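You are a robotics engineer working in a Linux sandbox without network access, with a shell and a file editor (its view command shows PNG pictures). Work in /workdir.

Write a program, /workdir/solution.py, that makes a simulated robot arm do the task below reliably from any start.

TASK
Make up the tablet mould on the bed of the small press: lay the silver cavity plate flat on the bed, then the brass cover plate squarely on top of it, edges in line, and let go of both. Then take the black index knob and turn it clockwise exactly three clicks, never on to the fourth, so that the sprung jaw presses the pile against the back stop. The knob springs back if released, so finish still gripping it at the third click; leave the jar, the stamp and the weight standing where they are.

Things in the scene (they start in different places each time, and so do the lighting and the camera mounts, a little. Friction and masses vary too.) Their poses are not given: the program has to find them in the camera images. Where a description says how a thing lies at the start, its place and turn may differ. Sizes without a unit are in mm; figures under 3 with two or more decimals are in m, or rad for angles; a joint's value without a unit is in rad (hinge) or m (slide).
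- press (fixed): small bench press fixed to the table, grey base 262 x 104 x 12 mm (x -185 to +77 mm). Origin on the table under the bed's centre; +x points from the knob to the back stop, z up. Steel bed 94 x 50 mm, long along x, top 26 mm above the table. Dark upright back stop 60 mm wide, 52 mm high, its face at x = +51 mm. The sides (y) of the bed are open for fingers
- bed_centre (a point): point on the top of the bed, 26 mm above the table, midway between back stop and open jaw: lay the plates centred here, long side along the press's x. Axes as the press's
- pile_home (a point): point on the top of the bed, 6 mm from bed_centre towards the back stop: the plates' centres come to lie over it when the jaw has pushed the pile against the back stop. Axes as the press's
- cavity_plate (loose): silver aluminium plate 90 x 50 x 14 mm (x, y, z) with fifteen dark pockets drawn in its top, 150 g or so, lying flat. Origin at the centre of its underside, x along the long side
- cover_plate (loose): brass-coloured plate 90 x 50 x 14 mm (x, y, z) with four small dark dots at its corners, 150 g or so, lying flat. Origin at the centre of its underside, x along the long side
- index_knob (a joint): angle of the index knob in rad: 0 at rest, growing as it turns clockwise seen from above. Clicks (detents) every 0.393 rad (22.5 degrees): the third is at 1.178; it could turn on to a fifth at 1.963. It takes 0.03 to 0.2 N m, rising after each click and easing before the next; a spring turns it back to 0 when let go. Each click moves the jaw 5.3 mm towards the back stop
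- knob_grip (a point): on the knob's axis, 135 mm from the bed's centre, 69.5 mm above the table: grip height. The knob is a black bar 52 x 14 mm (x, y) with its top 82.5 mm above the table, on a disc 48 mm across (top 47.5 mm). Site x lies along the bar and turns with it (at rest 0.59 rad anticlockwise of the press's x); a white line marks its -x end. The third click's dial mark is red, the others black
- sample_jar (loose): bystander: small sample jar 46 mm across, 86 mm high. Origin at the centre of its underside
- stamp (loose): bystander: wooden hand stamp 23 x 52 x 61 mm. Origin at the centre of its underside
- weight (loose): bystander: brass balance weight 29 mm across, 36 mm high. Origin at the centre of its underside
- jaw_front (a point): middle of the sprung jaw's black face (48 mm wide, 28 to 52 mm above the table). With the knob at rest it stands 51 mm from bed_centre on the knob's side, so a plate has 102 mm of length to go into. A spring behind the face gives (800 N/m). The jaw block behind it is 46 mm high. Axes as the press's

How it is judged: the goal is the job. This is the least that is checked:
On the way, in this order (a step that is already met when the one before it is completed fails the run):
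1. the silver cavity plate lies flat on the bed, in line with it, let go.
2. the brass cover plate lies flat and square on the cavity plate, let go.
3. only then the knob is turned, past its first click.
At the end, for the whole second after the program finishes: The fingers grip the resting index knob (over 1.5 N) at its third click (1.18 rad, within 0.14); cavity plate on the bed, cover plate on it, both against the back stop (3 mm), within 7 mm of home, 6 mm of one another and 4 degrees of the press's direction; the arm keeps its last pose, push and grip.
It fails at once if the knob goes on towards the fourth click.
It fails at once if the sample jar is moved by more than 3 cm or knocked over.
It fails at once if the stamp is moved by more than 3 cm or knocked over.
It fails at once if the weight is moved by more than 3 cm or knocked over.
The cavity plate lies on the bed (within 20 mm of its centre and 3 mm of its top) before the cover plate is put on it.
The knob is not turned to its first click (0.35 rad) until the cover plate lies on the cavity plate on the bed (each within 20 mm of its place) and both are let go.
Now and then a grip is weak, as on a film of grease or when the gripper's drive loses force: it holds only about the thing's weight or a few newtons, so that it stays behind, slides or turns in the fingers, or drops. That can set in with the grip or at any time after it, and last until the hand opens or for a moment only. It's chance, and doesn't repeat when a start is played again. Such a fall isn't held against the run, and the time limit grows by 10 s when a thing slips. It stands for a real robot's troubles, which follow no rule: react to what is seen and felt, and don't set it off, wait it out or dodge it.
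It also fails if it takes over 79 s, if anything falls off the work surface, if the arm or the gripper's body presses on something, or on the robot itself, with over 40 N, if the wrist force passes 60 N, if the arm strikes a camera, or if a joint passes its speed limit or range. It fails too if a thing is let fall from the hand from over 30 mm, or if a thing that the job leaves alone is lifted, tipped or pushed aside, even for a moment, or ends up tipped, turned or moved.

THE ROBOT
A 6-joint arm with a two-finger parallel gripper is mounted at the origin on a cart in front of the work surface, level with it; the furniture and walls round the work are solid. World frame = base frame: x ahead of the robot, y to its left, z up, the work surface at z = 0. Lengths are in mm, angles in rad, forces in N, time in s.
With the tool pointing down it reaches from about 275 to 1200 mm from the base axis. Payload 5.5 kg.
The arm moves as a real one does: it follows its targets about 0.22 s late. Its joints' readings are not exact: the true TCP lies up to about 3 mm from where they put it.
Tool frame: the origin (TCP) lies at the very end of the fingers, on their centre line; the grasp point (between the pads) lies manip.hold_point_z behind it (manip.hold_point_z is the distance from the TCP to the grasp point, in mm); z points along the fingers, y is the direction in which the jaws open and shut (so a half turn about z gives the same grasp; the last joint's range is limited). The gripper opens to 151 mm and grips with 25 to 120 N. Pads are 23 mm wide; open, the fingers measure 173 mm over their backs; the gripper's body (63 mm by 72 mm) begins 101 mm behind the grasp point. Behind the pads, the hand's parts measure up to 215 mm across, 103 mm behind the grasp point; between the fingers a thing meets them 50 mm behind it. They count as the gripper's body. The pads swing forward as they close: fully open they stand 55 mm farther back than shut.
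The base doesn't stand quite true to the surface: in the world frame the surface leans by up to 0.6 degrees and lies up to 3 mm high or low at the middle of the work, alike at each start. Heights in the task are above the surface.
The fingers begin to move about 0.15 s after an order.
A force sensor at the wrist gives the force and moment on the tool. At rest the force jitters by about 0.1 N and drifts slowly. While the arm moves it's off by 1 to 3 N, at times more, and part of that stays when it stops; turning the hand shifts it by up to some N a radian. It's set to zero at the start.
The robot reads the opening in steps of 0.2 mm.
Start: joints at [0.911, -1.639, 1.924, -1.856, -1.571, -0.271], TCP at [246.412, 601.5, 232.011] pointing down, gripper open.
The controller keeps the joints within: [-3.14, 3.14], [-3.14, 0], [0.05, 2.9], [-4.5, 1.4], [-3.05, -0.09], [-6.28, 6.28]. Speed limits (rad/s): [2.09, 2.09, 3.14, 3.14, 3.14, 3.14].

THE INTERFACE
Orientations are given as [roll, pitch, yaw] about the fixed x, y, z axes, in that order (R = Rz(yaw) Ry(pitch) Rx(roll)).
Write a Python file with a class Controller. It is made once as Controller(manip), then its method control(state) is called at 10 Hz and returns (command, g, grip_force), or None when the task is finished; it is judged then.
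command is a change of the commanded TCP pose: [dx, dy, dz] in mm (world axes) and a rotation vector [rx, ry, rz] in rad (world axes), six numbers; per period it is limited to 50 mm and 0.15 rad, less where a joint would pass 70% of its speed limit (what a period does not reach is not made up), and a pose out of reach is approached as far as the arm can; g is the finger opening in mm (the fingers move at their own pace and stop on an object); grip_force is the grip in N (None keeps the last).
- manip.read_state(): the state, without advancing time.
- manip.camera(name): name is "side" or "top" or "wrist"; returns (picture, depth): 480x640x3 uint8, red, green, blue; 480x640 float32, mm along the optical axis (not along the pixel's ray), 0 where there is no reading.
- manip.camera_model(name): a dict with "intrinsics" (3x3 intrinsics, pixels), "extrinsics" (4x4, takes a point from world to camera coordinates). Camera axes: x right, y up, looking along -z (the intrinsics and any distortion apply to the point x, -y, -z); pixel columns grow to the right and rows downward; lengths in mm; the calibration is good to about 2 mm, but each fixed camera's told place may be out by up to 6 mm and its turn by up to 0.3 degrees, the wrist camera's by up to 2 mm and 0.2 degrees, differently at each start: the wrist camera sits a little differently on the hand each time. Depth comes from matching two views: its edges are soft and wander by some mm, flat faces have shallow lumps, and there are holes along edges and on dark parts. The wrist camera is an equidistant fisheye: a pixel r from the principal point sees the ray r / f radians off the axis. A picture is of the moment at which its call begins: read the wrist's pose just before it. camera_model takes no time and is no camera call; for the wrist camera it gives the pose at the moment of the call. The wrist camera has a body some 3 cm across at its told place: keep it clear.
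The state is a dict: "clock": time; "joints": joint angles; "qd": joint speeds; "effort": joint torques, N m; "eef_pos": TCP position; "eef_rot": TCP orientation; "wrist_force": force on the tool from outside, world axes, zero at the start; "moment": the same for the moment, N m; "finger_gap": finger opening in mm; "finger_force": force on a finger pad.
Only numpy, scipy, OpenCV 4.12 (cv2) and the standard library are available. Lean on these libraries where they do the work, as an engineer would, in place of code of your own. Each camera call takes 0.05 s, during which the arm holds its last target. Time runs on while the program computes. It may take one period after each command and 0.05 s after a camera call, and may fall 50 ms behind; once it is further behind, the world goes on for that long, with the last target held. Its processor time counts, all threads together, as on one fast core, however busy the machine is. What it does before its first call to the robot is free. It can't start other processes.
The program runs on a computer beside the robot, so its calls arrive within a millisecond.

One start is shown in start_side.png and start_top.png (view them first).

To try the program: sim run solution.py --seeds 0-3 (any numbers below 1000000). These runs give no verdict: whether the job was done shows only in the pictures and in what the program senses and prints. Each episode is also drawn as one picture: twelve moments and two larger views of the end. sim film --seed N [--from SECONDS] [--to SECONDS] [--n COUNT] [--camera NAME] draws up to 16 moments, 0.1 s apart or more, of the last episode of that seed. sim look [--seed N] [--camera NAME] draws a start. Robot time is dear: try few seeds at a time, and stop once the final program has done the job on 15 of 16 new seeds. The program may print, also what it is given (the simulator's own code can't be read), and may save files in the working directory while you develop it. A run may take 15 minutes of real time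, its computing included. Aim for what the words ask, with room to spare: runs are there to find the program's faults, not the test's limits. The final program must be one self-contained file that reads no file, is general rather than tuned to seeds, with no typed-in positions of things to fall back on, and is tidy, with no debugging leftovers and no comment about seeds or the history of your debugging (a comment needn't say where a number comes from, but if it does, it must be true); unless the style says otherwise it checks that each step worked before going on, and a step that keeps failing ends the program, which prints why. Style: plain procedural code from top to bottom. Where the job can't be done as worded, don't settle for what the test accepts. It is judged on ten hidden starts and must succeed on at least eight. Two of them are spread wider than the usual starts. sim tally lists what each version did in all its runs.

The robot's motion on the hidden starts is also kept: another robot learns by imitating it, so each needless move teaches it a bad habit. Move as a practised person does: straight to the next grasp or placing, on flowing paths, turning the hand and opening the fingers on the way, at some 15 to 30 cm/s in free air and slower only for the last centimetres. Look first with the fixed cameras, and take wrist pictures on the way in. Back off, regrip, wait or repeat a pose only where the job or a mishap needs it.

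View /workdir/start_side.png

View /workdir/start_top.png

```bash
cd /workdir; ls -la; sim --help; sim run --help; sim look --help; sim film --help; python3 -c "import sys,numpy,scipy,cv2;print(sys.version,numpy.__version__,scipy.__version__)"; nproc
```

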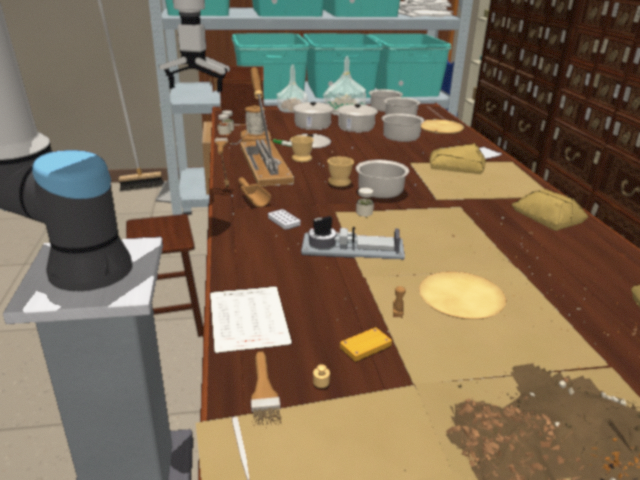

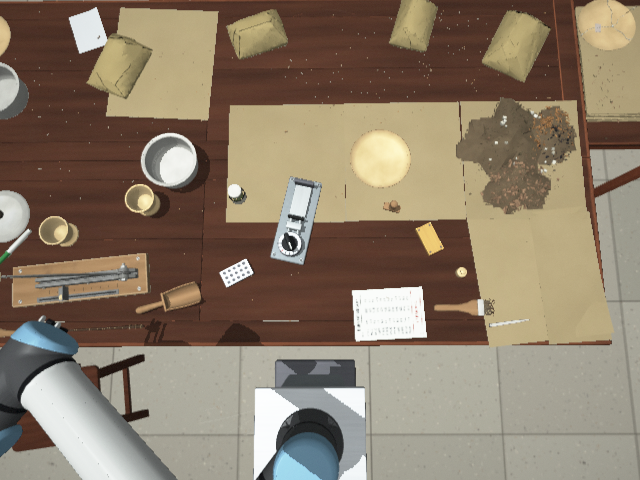

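```text
total 852
drwxr-xr-x  3 agent agent   4096 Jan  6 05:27 .
drwxr-xr-x 23 root  root    4096 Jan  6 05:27 ..
drwxr-xr-x  2 agent agent   4096 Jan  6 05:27 pics
-rw-r--r--  1 agent agent 440169 Jan  1  1970 start_side.png
-rw-r--r--  1 agent agent 415301 Jan  1  1970 start_top.png
usage: sim [-h] {run,look,film,tally} ...

positional arguments:
  {run,look,film,tally}

options:
  -h, --help            show this help message and exit
usage: sim run [-h] [--seeds SEEDS] [--film] program

positional arguments:
  program

options:
  -h, --help     show this help message and exit
  --seeds SEEDS
  --film
usage: sim look [-h] [--seed SEED] [--camera CAMERA]

options:
  -h, --help       show this help message and exit
  --seed SEED
  --camera CAMERA
usage: sim film [-h] [--seed SEED] [--from START] [--to STOP] [--n N]
                [--camera CAMERA]

options:
  -h, --help       show this help message and exit
  --seed SEED
  --from START
  --to STOP
  --n N
  --camera CAMERA
3.13.15 (main, Aug  5 2026, 12:25:43) [GCC 15.3.0] 2.3.5 1.16.1
4
```

```bash
cd /workdir; mkdir -p data; cat > grab.py <<'E'
import numpy as np, pickle, time, os
class Controller:
    def __init__(s, m):
        s.m=m
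    def control(s, st):
        m=s.m
        d={'state':st,'hp':m.hold_point_z}
        for n in ('top','side','wrist'):
            d[n]=(m.camera_model(n),)+tuple(m.camera(n))
        d['top2']=(m.camera_model('top'),)+tuple(m.camera('top'))
        k=len(os.listdir('/workdir/data'))
        pickle.dump(d,open(f'/workdir/data/s{k}.pkl','wb'))
        if k==0:
            print(st,m.hold_point_z,[x for x in dir(m) if x[0]!='_'])
            for n in ('top','side','wrist'): print(d[n][0])
        return None
E
time sim run grab.py --seeds 0; ls data pics; sim tally
```

```text
seed 0: ran (1.5 s)
  peaks (forces smoothed over 0.04 s; joint_speed as a share of its limit): {'wrist_N': 0.05, 'joint_speed': 0.0}
  printed:
    {'clock': 0.0, 'joints': array([ 0.91099281, -1.63870383,  1.92421377, -1.85629739, -1.57080082,
           -0.27101872]), 'qd': array([ 0.00038023, -0.00011396, -0.00125657,  0.00029053, -0.00133477,
           -0.00016976]), 'effort': array([ 9.67895413e-02, -4.03034640e+01, -4.71646446e+01, -4.53225631e+00,
           -1.57646075e-02,  2.77924670e-03]), 'eef_pos': array([246.4110956 , 601.49073644, 232.00376355]), 'eef_rot': array([3.14159070e+00, 9.75523293e-06, 1.18201153e+00]), 'wrist_force': array([0., 0., 0.]), 'moment': array([-6.73817462e-05, -9.48082696e-04,  5.73505083e-04]), 'finger_force': 0.0, 'finger_gap': 150.72} 18.0 ['Unreachable', 'camera', 'camera_model', 'hold_point_z', 'read_state']
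    {'intrinsics': array([[458.38730428,   0.        , 320.42957969],
           [  0.        , 458.38730428, 243.86262841],
           [  0.        ,   0.        ,   1.        ]]), 'extrinsics': array([[ 2.62028963e-03, -9.99995532e-01, -1.43872512e-03,
            -3.12025662e+01],
           [ 9.87844071e-01,  2.36482703e-03,  1.55430045e-01,
            -5.54370838e+02],
           [-1.55425948e-01, -1.82850782e-03,  9.87845854e-01,
            -1.30069753e+03],
           [ 0.00000000e+00,  0.00000000e+00,  0.00000000e+00,
             1.00000000e+00]])}
    {'intrinsics': array([[554.86294319,   0.        , 313.3012934 ],
           [  0.        , 554.86294319, 248.84817314],
           [  0.        ,   0.        ,   1.        ]]), 'extrinsics': array([[ 9.78435475e-01, -2.05579210e-01, -2.00302446e-02,
            -5.29964871e+02],
           [ 1.11533790e-01,  4.44221898e-01,  8.88947197e-01,
            -1.00493702e+02],
           [-1.73851189e-01, -8.72011522e-01,  4.57571492e-01,
            -1.29785553e+03],
           [ 0.00000000e+00,  0.00000000e+00,  0.00000000e+00,
             1.00000000e+00]])}
    {'intrinsics': array([[410.18816023,   0.        , 319.38510863],
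           [  0.        , 410.18816023, 246.25598533],
           [  0.        ,   0.        ,   1.        ]]), 'extrinsics': array([[ 9.25582054e-01, -3.78544700e-01, -1.33109265e-03,
             5.22767577e+00],
           [ 3.52303114e-01,  8.62694396e-01, -3.62823504e-01,
            -5.32820621e+02],
           [ 1.38493240e-01,  3.35353976e-01,  9.31856927e-01,
            -6.94987050e+02],
           [ 0.00000000e+00,  0.00000000e+00,  0.00000000e+00,
             1.00000000e+00]])}
1 run
data:
s0.pkl

pics:
version 1, grab.py: 1 runs, on seeds 0; peak wrist force 0 N, highest fall 0 mm, largest shift of a thing to be left alone 0 mm
The program as it stands hasn't run.

real	0m7.779s
user	0m0.037s
sys	0m0.004s
```

```bash
cd /workdir; sim run grab.py --seeds 1-11 | grep -c ran; ls data; cat > v.py <<'E'
import pickle,numpy as np,cv2
ims=[]
for k in range(12):
    d=pickle.load(open(f'data/s{k}.pkl','rb'))
    ims.append(d['top'][1][...,::-1])
    print(k,d['state']['eef_pos'].round(),d['state']['eef_rot'].round(2),np.linalg.inv(d['top'][0]['extrinsics'])[:3,3].round(),np.linalg.inv(d['side'][0]['extrinsics'])[:3,3].round())
for j in range(2):
  cv2.imwrite(f'm{j}.png',np.vstack([np.hstack(ims[6*j+i*3:6*j+i*3+3]) for i in range(2)]))
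d=pickle.load(open(f'data/s0.pkl','rb'))
def col(D,a,b): return cv2.applyColorMap((np.clip((D-a)/(b-a),0,1)*255).astype(np.uint8),cv2.COLORMAP_TURBO)
cv2.imwrite('w.png',np.hstack([d['wrist'][1][...,::-1],col(d['wrist'][2],0,800)]))
E
python3 v.py
```

View /workdir/m0.png

View /workdir/m1.png

View /workdir/w.png

```text
11
s0.pkl
s1.pkl
s10.pkl
s11.pkl
s2.pkl
s3.pkl
s4.pkl
s5.pkl
s6.pkl
s7.pkl
s8.pkl
s9.pkl
0 [246. 601. 232.] [3.14 0.   1.18] [ 346.  -32. 1371.] [  304. -1196.   673.]
1 [246. 602. 232.] [-3.14 -0.    1.18] [ 347.  -51. 1390.] [  304. -1199.   688.]
2 [246. 601. 232.] [3.14 0.   1.18] [ 332.  -51. 1395.] [  327. -1196.   691.]
3 [246. 602. 232.] [ 3.14 -0.    1.18] [ 345.  -43. 1366.] [  322. -1191.   696.]
4 [246. 601. 232.] [-3.14  0.    1.18] [ 348.  -45. 1363.] [  311. -1190.   696.]
5 [246. 602. 232.] [ 3.14 -0.    1.18] [ 322.  -45. 1393.] [  333. -1201.   682.]
6 [246. 601. 232.] [ 3.14 -0.    1.18] [ 330.  -63. 1394.] [  307. -1201.   697.]
7 [246. 602. 232.] [ 3.14 -0.    1.18] [ 347.  -34. 1363.] [  306. -1215.   667.]
8 [246. 602. 232.] [-3.14 -0.    1.18] [ 321.  -38. 1385.] [  333. -1188.   690.]
9 [246. 601. 232.] [3.14 0.   1.18] [ 320.  -49. 1390.] [  323. -1216.   679.]
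10 [246. 602. 232.] [ 3.14 -0.    1.18] [ 323.  -46. 1364.] [  309. -1199.   678.]
11 [246. 601. 232.] [-3.14  0.    1.18] [ 335.  -48. 1397.] [  319. -1176.   673.]
```

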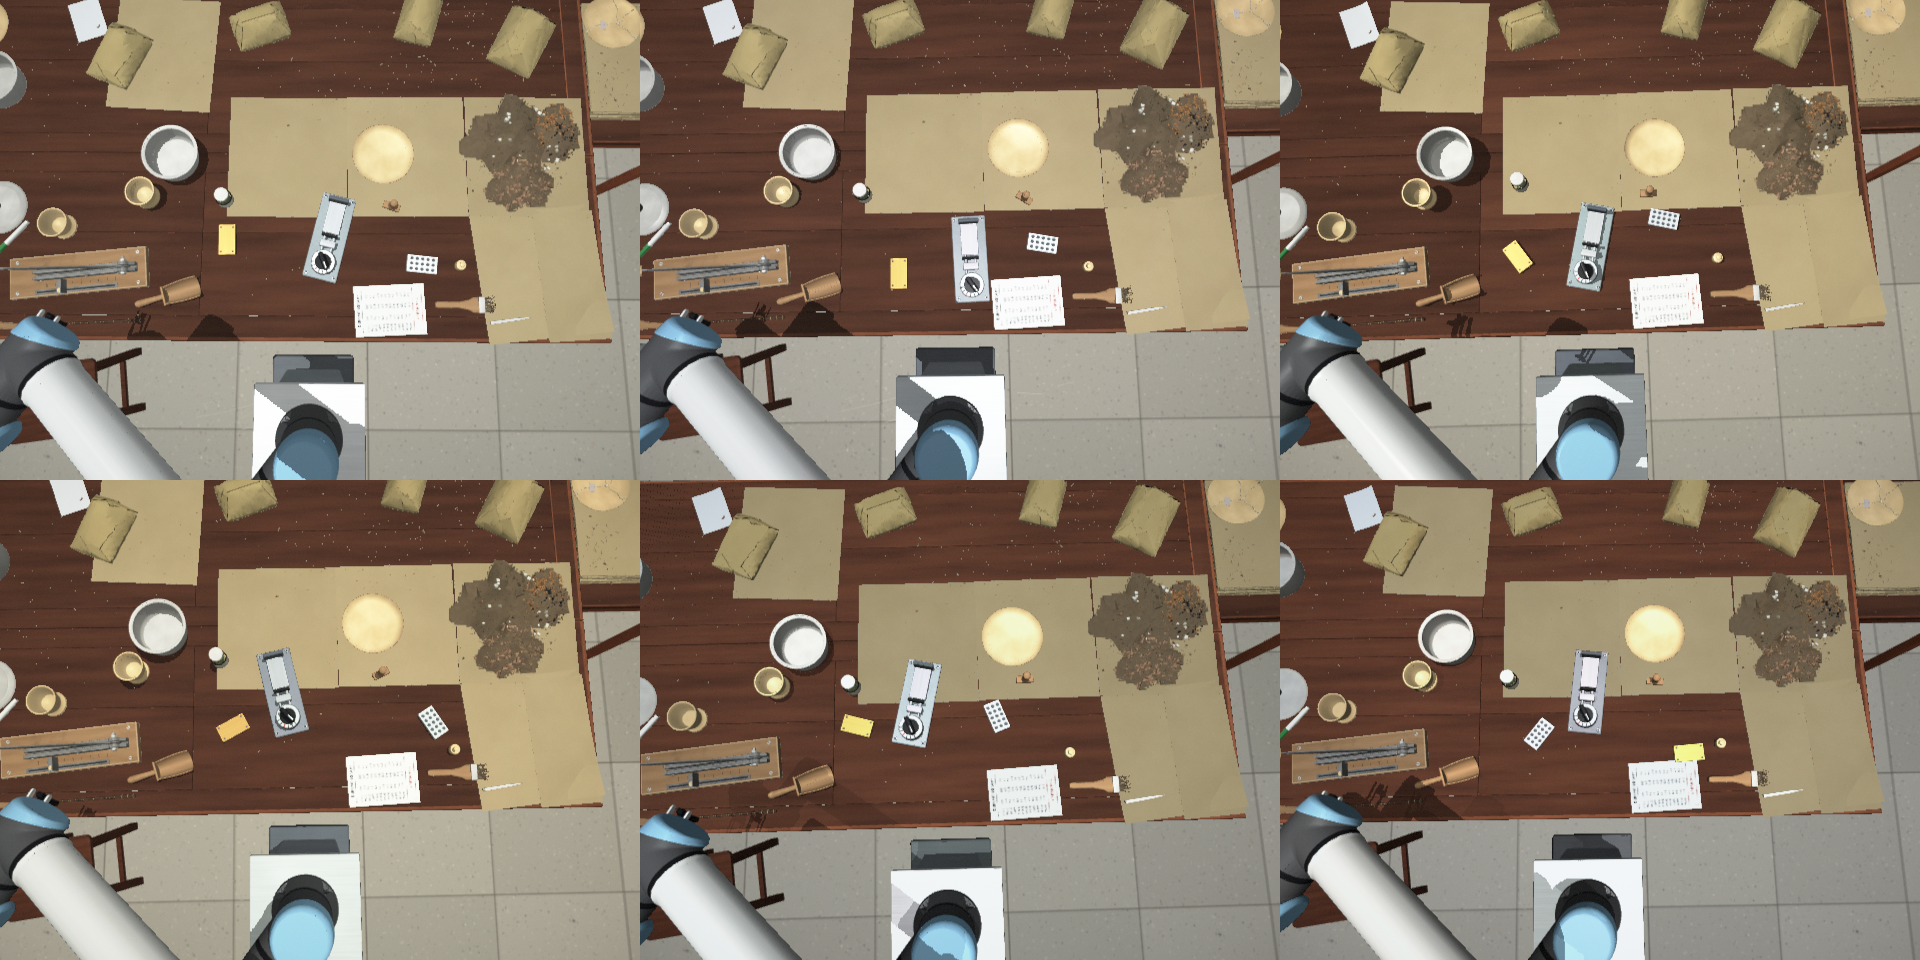

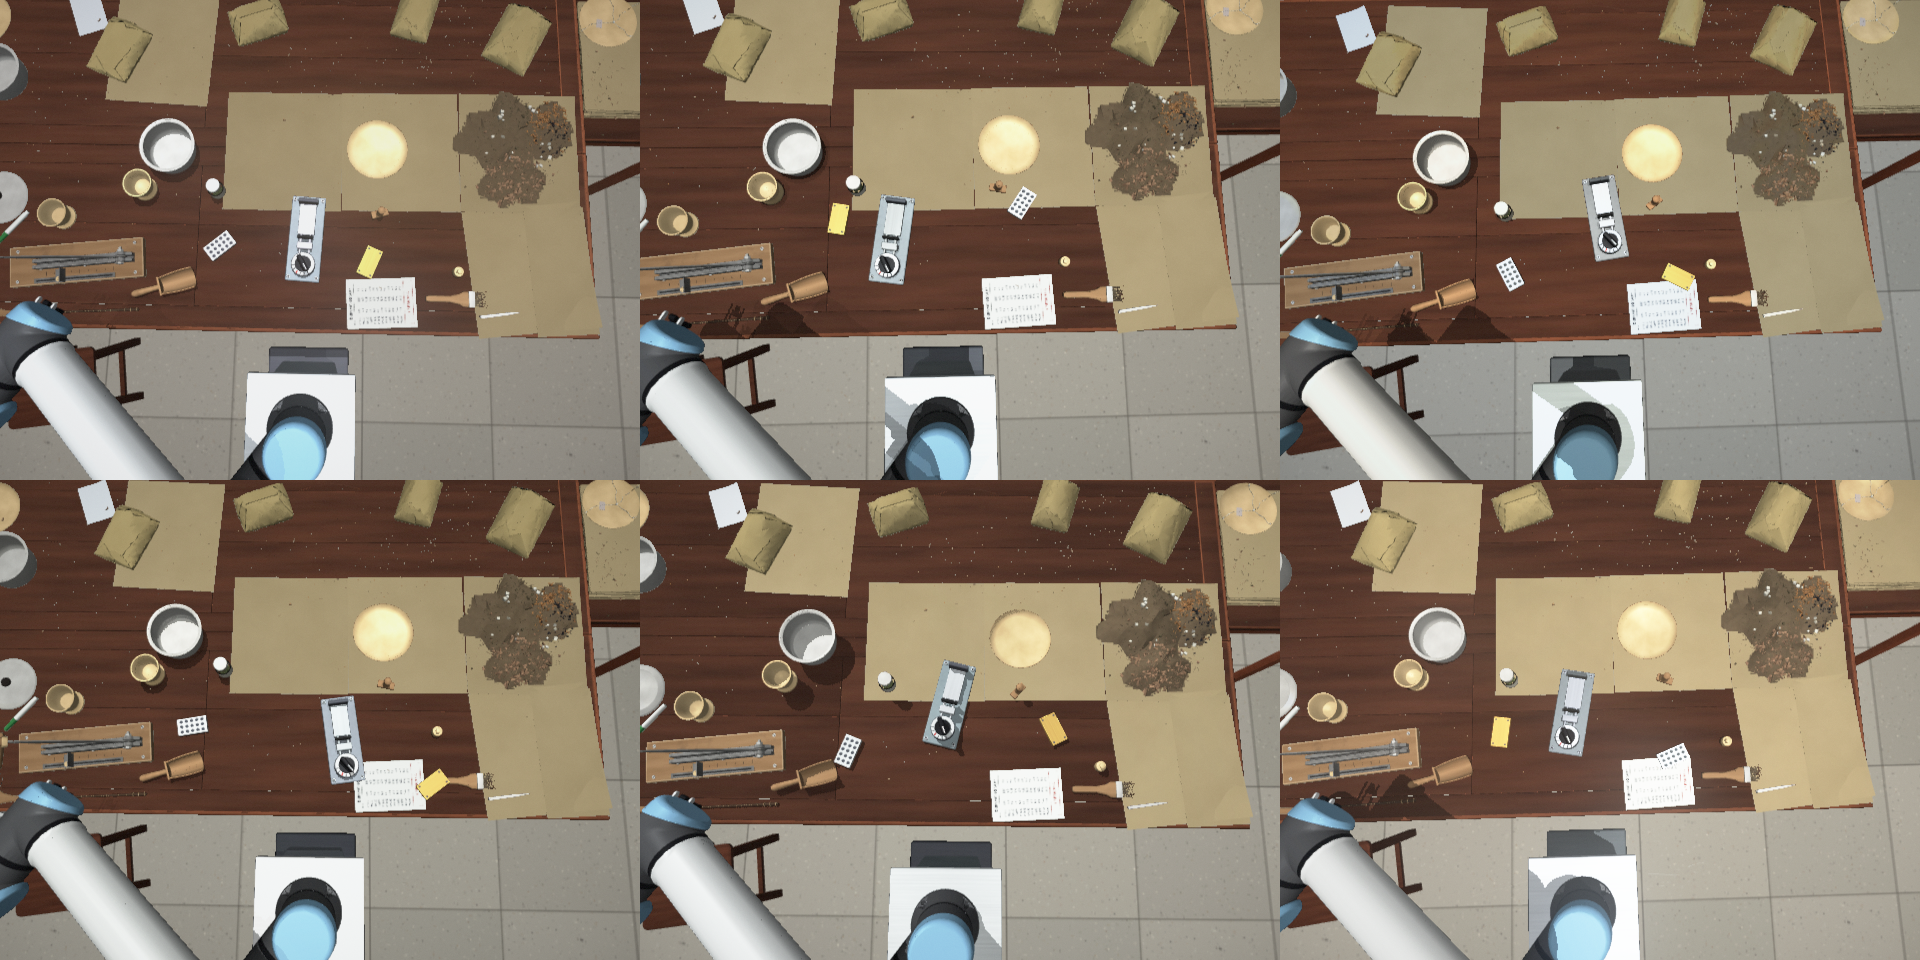

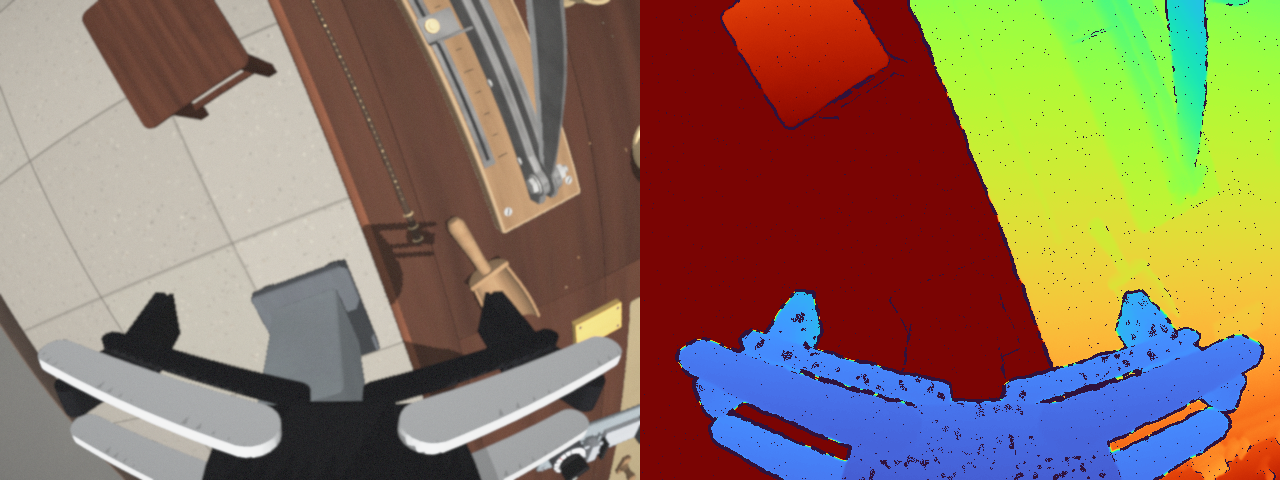

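```bash
cd /workdir; cat > lib.py <<'E'
import pickle,numpy as np,cv2
def col(D,a,b): return cv2.applyColorMap((np.clip((D-a)/(b-a),0,1)*255).astype(np.uint8),cv2.COLORMAP_TURBO)
def cloud(mod,D,fish=False):
    K=mod['intrinsics'];T=np.linalg.inv(mod['extrinsics'])
    v,u=np.mgrid[:480,:640]
    x=(u-K[0,2])/K[0,0];y=(v-K[1,2])/K[1,1]
    if fish:
        r=np.hypot(x,y)+1e-9;s=np.tan(r)/r;x=x*s;y=y*s
    P=np.stack([x*D,-y*D,-D],-1)
    return P@T[:3,:3].T+T[:3,3]
E
cat > v.py <<'E'
from lib import *
from scipy.spatial.transform import Rotation as R
rows=[]
for k in (0,9,11):
    d=pickle.load(open(f'data/s{k}.pkl','rb'))
    P=cloud(d['top'][0],d['top'][2]);h=col(P[...,2],-10,60);h[d['top'][2]==0]=0
    s=np.s_[160:340,170:490]
    rows.append(np.hstack([cv2.resize(a[s],None,fx=3,fy=3,interpolation=cv2.INTER_NEAREST) for a in (d['top'][1][...,::-1],h)]))
    print(np.std((d['top'][2]-d['top2'][2])[220:260,250:290]))
cv2.imwrite('w.png',np.vstack(rows))
st=d['state'];Rt=R.from_euler('xyz',st['eef_rot']).as_matrix();T=np.linalg.inv(d['wrist'][0]['extrinsics'])
print(Rt.T@(T[:3,3]-st['eef_pos']),Rt.T@T[:3,:3])
P=cloud(d['side'][0],d['side'][2]);h=col(P[...,2],-10,60);h[d['side'][2]==0]=0
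cv2.imwrite('w2.png',cv2.resize(np.hstack([d['side'][1][...,::-1],h]),None,fx=1.5,fy=1.5))
E
python3 v.py
```

View /workdir/w.png

View /workdir/w2.png

```text
85.04166
122.42027
155.67987
[  98.65032894   -5.05699562 -222.31816011] [[ 5.63613543e-04  9.31863771e-01  3.62807931e-01]
 [ 9.99998965e-01 -1.00548689e-03  1.02909505e-03]
 [ 1.32377501e-03  3.62806976e-01 -9.31863373e-01]]
```

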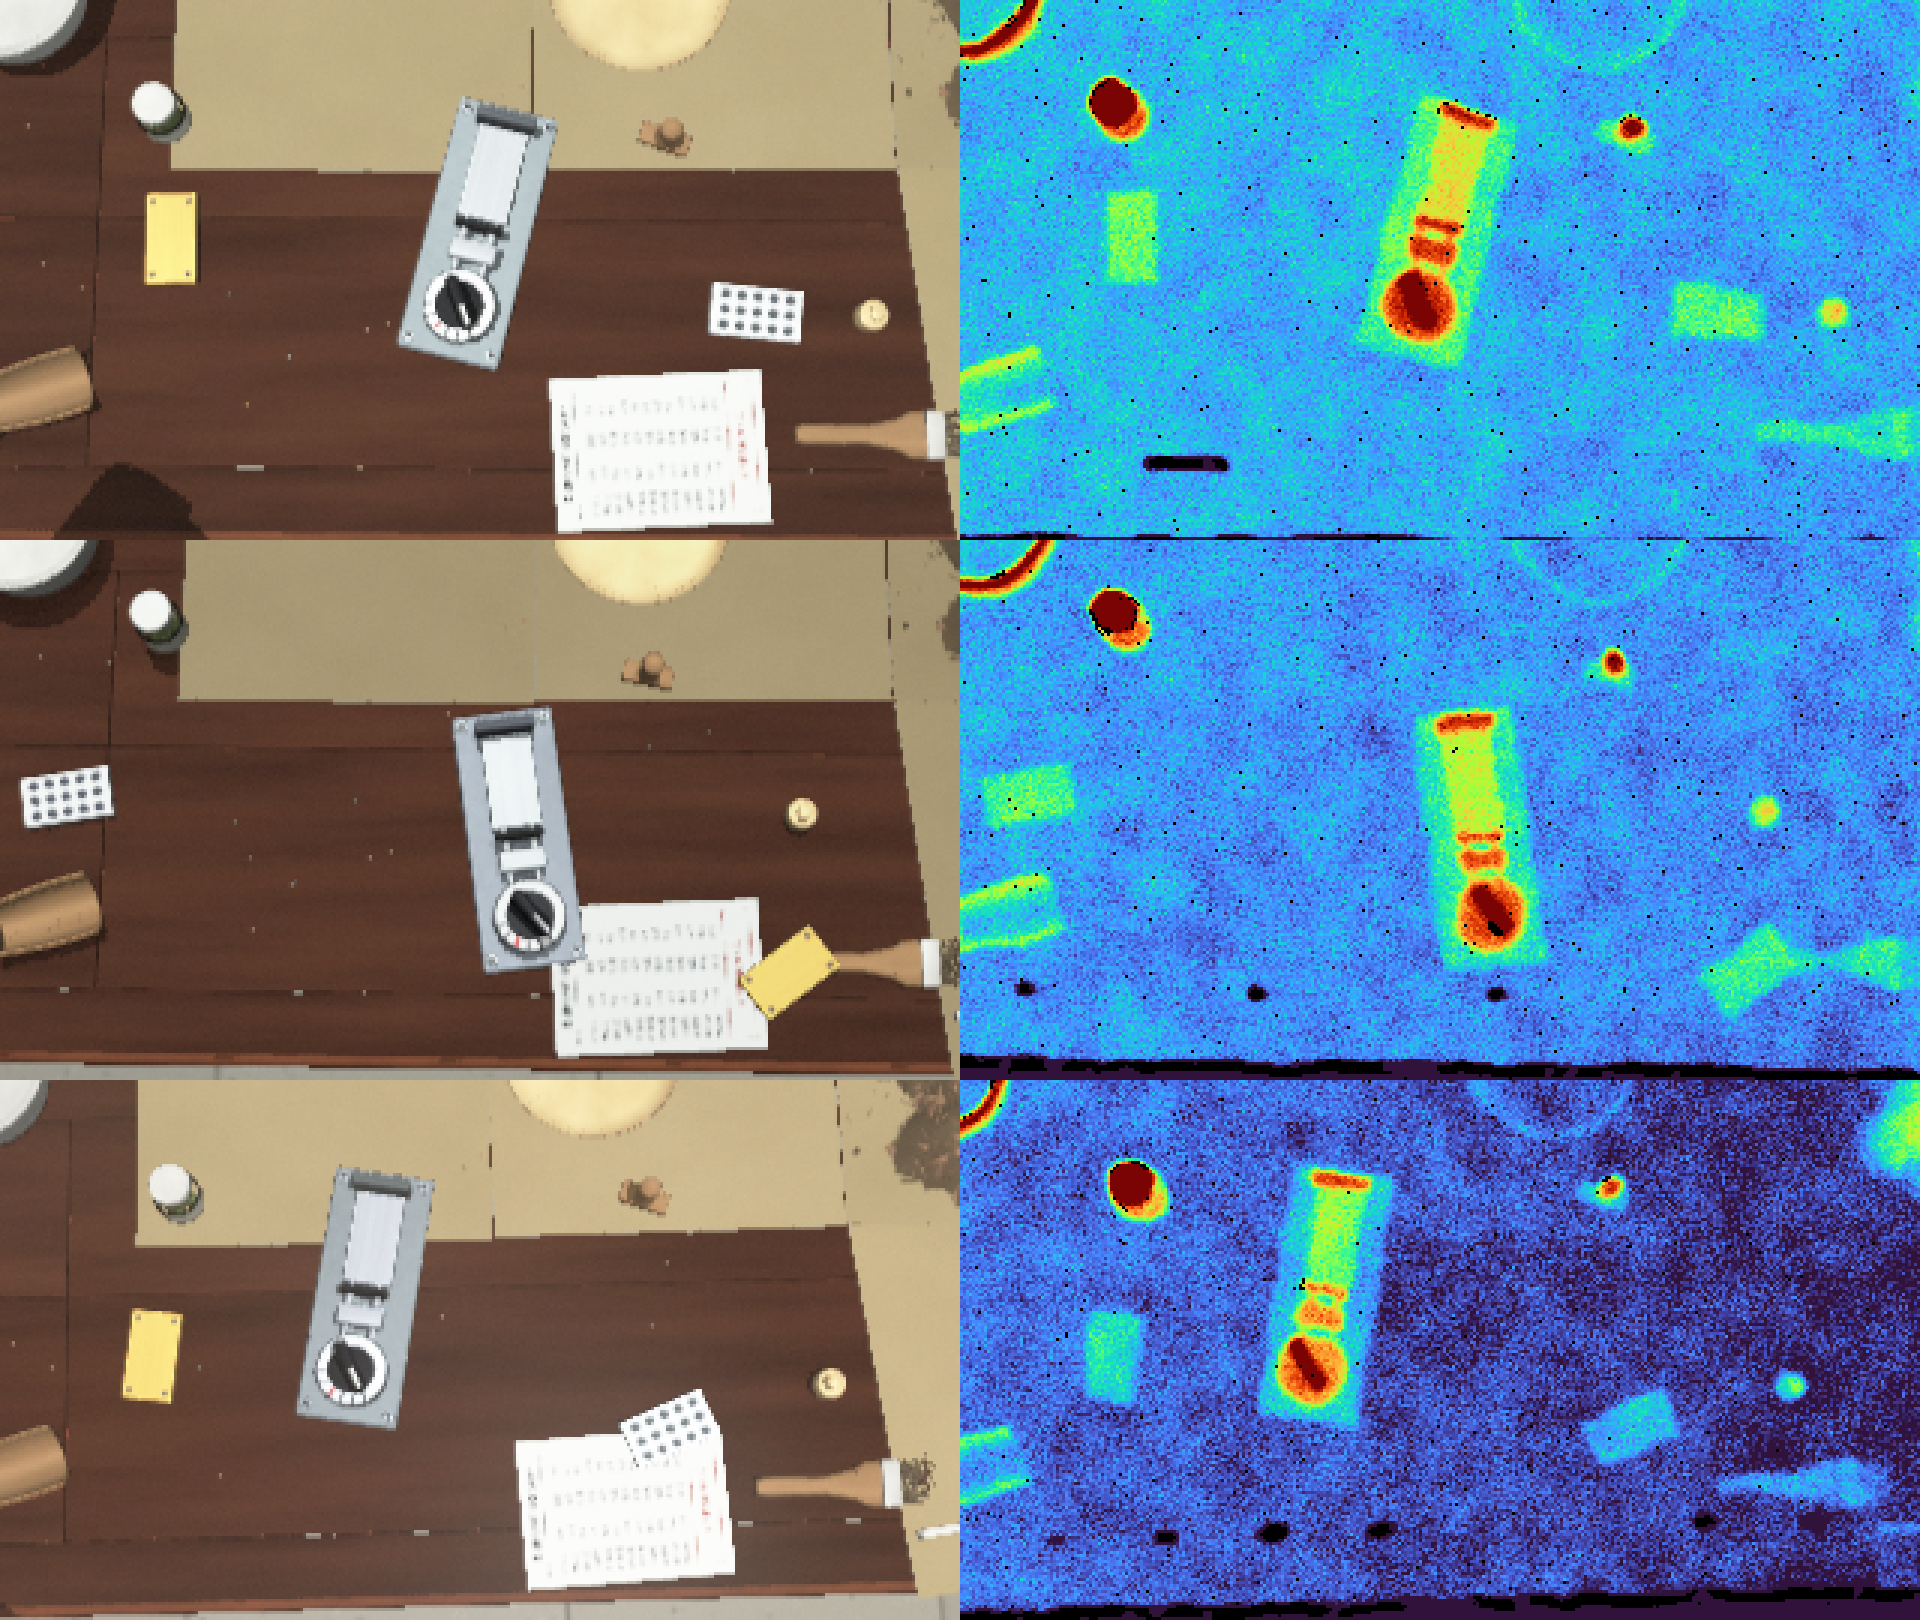

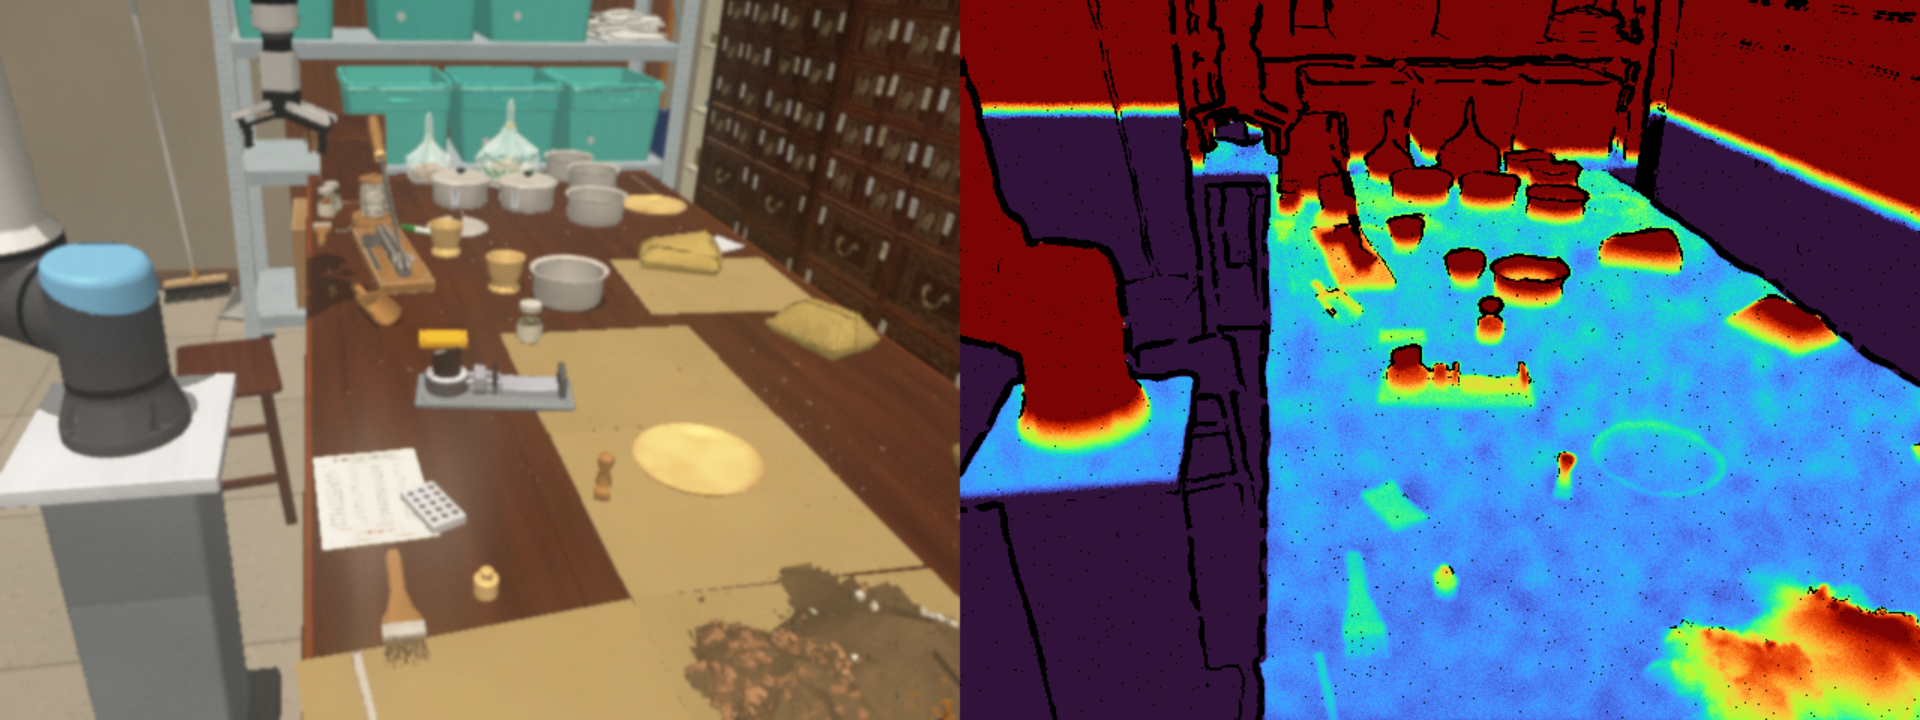

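```bash
cd /workdir; cat > top.py <<'E'
from lib import *
import time
PRESS=[(-185,77,52,12),(-47,47,25,26),(51,63,30,52),(-58,-51,24,52),(-92,-70,22,46)]
def press_h(x,y):
    h=np.zeros_like(x)
    for a,b,w,z in PRESS: h[(x>a)&(x<b)&(abs(y)<w)]=z
    h[np.hypot(x+135,y)<35]=45
    c,s=np.cos(.59),np.sin(.59)
    h[(abs((x+135)*c+y*s)<26)&(abs(-(x+135)*s+y*c)<7)]=82
    return h,((x>-200)&(x<92)&(abs(y)<67))*1.
def plate_h(x,y):
    return 14.*((abs(x)<45)&(abs(y)<25)),((abs(x)<57)&(abs(y)<37))*1.
def match(H,W,fn,r,cell,angs):
    n=int(r/cell);g=np.arange(-n,n+1)*cell;X,Y=np.meshgrid(g,g,indexing='ij');out=[]
    for a in angs:
        c,s=np.cos(a),np.sin(a);T,M=fn(X*c+Y*s,-X*s+Y*c);T=T.astype('f4');M=M.astype('f4')
        f=lambda A,k:cv2.filter2D(A,-1,k,borderType=cv2.BORDER_CONSTANT)
        out.append((f(H*H,M)-2*f(H,M*T)+(M*T*T).sum())/M.sum())
    return np.array(out)
def detect(mod,im,D):
    P=cloud(mod,D);ok=(D>0)&(P[...,0]>250)&(P[...,0]<1050)&(abs(P[...,1])<650)
    p=P[ok];C=im[ok].astype('f4');A=np.c_[p[:,:2],np.ones(len(p))];pl=np.array([0,0,np.median(p[:,2])])
    for t in (12,6,5):
        i=abs(p[:,2]-A@pl)<t;pl=np.linalg.lstsq(A[i][::5],p[i,2][::5],rcond=None)[0]
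    h=np.clip(p[:,2]-A@pl,-5,100);cell=4.
    ij=((p[:,:2]-[250,-650])/cell).round().astype(int);sh=(201,326);k=ij[:,0]*sh[1]+ij[:,1]
    acc=lambda w:cv2.GaussianBlur(np.bincount(k,w,sh[0]*sh[1]).reshape(sh).astype('f4'),(3,3),.6)
    N=acc(None)+1e-6;H=acc(h)/N;col_=np.dstack([acc(C[:,i])/N for i in range(3)])
    angs=np.radians(np.arange(-180,180,5.));S=match(H,None,press_h,215,cell,angs)
    a,i,j=np.unravel_index(S.argmin(),S.shape);res={'press':(250+i*cell,-650+j*cell,angs[a],S.min()**.5)}
    angs=np.radians(np.arange(-90,90,7.5));S=match(H,None,plate_h,70,cell,angs);B=S.min(0);c=[]
    for _ in range(4):
        i,j=np.unravel_index(B.argmin(),B.shape);c.append((250+i*cell,-650+j*cell,angs[S[:,i,j].argmin()],B[i,j]**.5,*col_[i-4:i+5,j-4:j+5].mean((0,1))));B[max(i-12,0):i+13,max(j-12,0):j+13]=1e9
    res['c']=c;res['pl']=pl
    return res
if __name__=='__main__':
  np.set_printoptions(precision=2,suppress=True,linewidth=150)
  for k in range(12):
    d=pickle.load(open(f'data/s{k}.pkl','rb'));t=time.time();r=detect(*d['top']);print(k,time.time()-t,np.array(r['press']),r['pl']*[1000,1000,1]);print(np.array(r['c']))
E
python3 top.py
```

```text
0 0.6562299728393555 [634.   -70.    -0.26   6.8 ] [1.13 3.45 5.82]
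[[ 574.    250.      0.      3.05  251.95  237.48  143.86]
 [ 502.   -334.      1.44    3.47  211.03  214.14  214.78]
 [ 382.   -498.     -1.44    5.69  195.95  180.89  160.74]
 [ 862.   -318.     -0.79    7.32  207.47  190.01  145.47]]
1 0.6125664710998535 [550.   -66.     0.09   7.39] [ 0.73 -0.51  2.18]
[[ 458.    146.      0.      3.3   249.1   227.11  134.21]
 [ 542.   -290.      1.44    3.45  206.76  211.14  214.15]
 [ 382.   -502.      1.44    6.6   202.33  185.57  166.58]
 [ 418.    362.      0.79    7.07  181.62  144.29  106.52]]
2 0.6016025543212891 [594.   -18.    -0.17   7.24] [3.92 5.33 7.57]
[[ 510.    210.      0.65    3.42  253.1   243.2   148.94]
 [ 614.   -238.      1.31    3.56  194.56  200.27  202.66]
 [ 382.   -494.     -1.44    5.82  201.81  184.25  162.14]
 [ 422.    366.     -0.13    7.33  181.56  143.17  103.07]]
3 0.6082751750946045 [678.    82.     0.26   7.2 ] [1.17 6.58 0.23]
[[ 526.   -382.      0.52    3.28  202.49  209.36  205.39]
 [ 522.    214.     -1.05    3.64  237.47  197.04  112.93]
 [ 374.   -490.     -1.44    6.14  198.25  181.48  158.58]
 [ 898.   -166.     -0.79    6.97  237.74  219.31  164.02]]
4 0.6286072731018066 [690.    62.    -0.26   7.35] [-0.14  3.28 -0.72]
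[[ 586.   -162.      0.39    3.15  204.46  210.05  211.35]
 [ 570.    258.      1.31    3.54  242.23  227.25  127.23]
 [ 374.   -494.      1.44    5.72  208.78  192.02  170.47]
 [ 414.    358.      0.26    6.6   169.35  134.27   96.63]]
5 0.5986595153808594 [714.   -14.    -0.09   7.4 ] [ 1.43  3.25 -8.88]
[[ 458.   -314.     -1.44    3.3   243.6   245.31  144.52]
 [ 526.    146.     -0.65    3.55  201.67  205.74  209.3 ]
 [ 374.   -482.     -1.44    6.27  191.92  153.9   116.4 ]
 [ 390.   -414.      1.44    7.26  128.42   91.95   67.36]]
6 0.606522798538208 [610.   -10.    -0.09   7.03] [3.53 0.5  1.17]
[[ 486.   -202.     -0.39    3.23  237.69  230.23  137.19]
 [ 526.    258.     -0.92    3.41  199.55  200.68  204.09]
 [ 386.   -494.      1.44    5.55  197.55  176.56  154.32]
 [ 434.    374.     -1.44    6.81  145.41  113.23   83.21]]
7 0.6187698841094971 [610.   134.    -0.09   7.35] [ 7.83  4.12 -4.02]
[[ 622.    298.     -0.13    3.19  247.94  235.23  137.79]
 [ 662.   -254.     -0.65    3.64  209.21  212.26  214.15]
 [ 382.   -486.     -1.44    6.06  193.12  165.75  135.67]
 [ 422.    354.      0.13    6.91  182.74  144.58  104.56]]
8 0.6433312892913818 [690.   -58.     0.17   7.52] [0.41 3.3  4.74]
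[[ 446.   -282.      1.05    3.23  242.27  225.05  125.19]
 [ 470.    222.      0.39    3.3   208.3   213.87  217.17]
 [ 378.   -502.      1.44    5.88  205.77  189.63  168.5 ]
 [ 418.    370.      0.79    6.68  194.16  148.9   104.61]]
9 0.624417781829834 [562.   -82.     0.17   7.3 ] [2.81 2.62 1.93]
[[ 546.    366.     -1.31    3.52  202.25  205.45  207.38]
 [ 374.   -362.     -0.92    3.83  241.77  217.55  121.34]
 [ 386.   -502.      1.44    5.45  183.5   173.47  157.4 ]
 [ 430.    358.      0.26    6.82  174.21  137.13   98.24]]
10 0.6582815647125244 [678.   -22.    -0.26   6.86] [-1.08  2.15  3.74]
[[ 550.   -318.      0.39    3.68  226.54  191.27  107.13]
 [ 478.    294.     -0.26    3.98  197.05  201.27  203.29]
 [ 370.   -494.     -1.44    5.86  194.95  176.64  155.22]
 [ 410.    350.      0.26    7.02  166.88  132.04   96.23]]
11 0.6536357402801514 [642.    18.    -0.17   7.29] [ 2.11  7.47 -4.41]
[[ 530.    242.     -0.13    3.6   250.5   228.01  132.32]
 [ 442.   -286.     -1.18    3.61  224.43  227.28  228.69]
 [ 378.   -494.      1.44    5.55  208.19  188.81  167.31]
 [ 430.    362.      0.79    7.19  179.96  140.98  103.08]]
```

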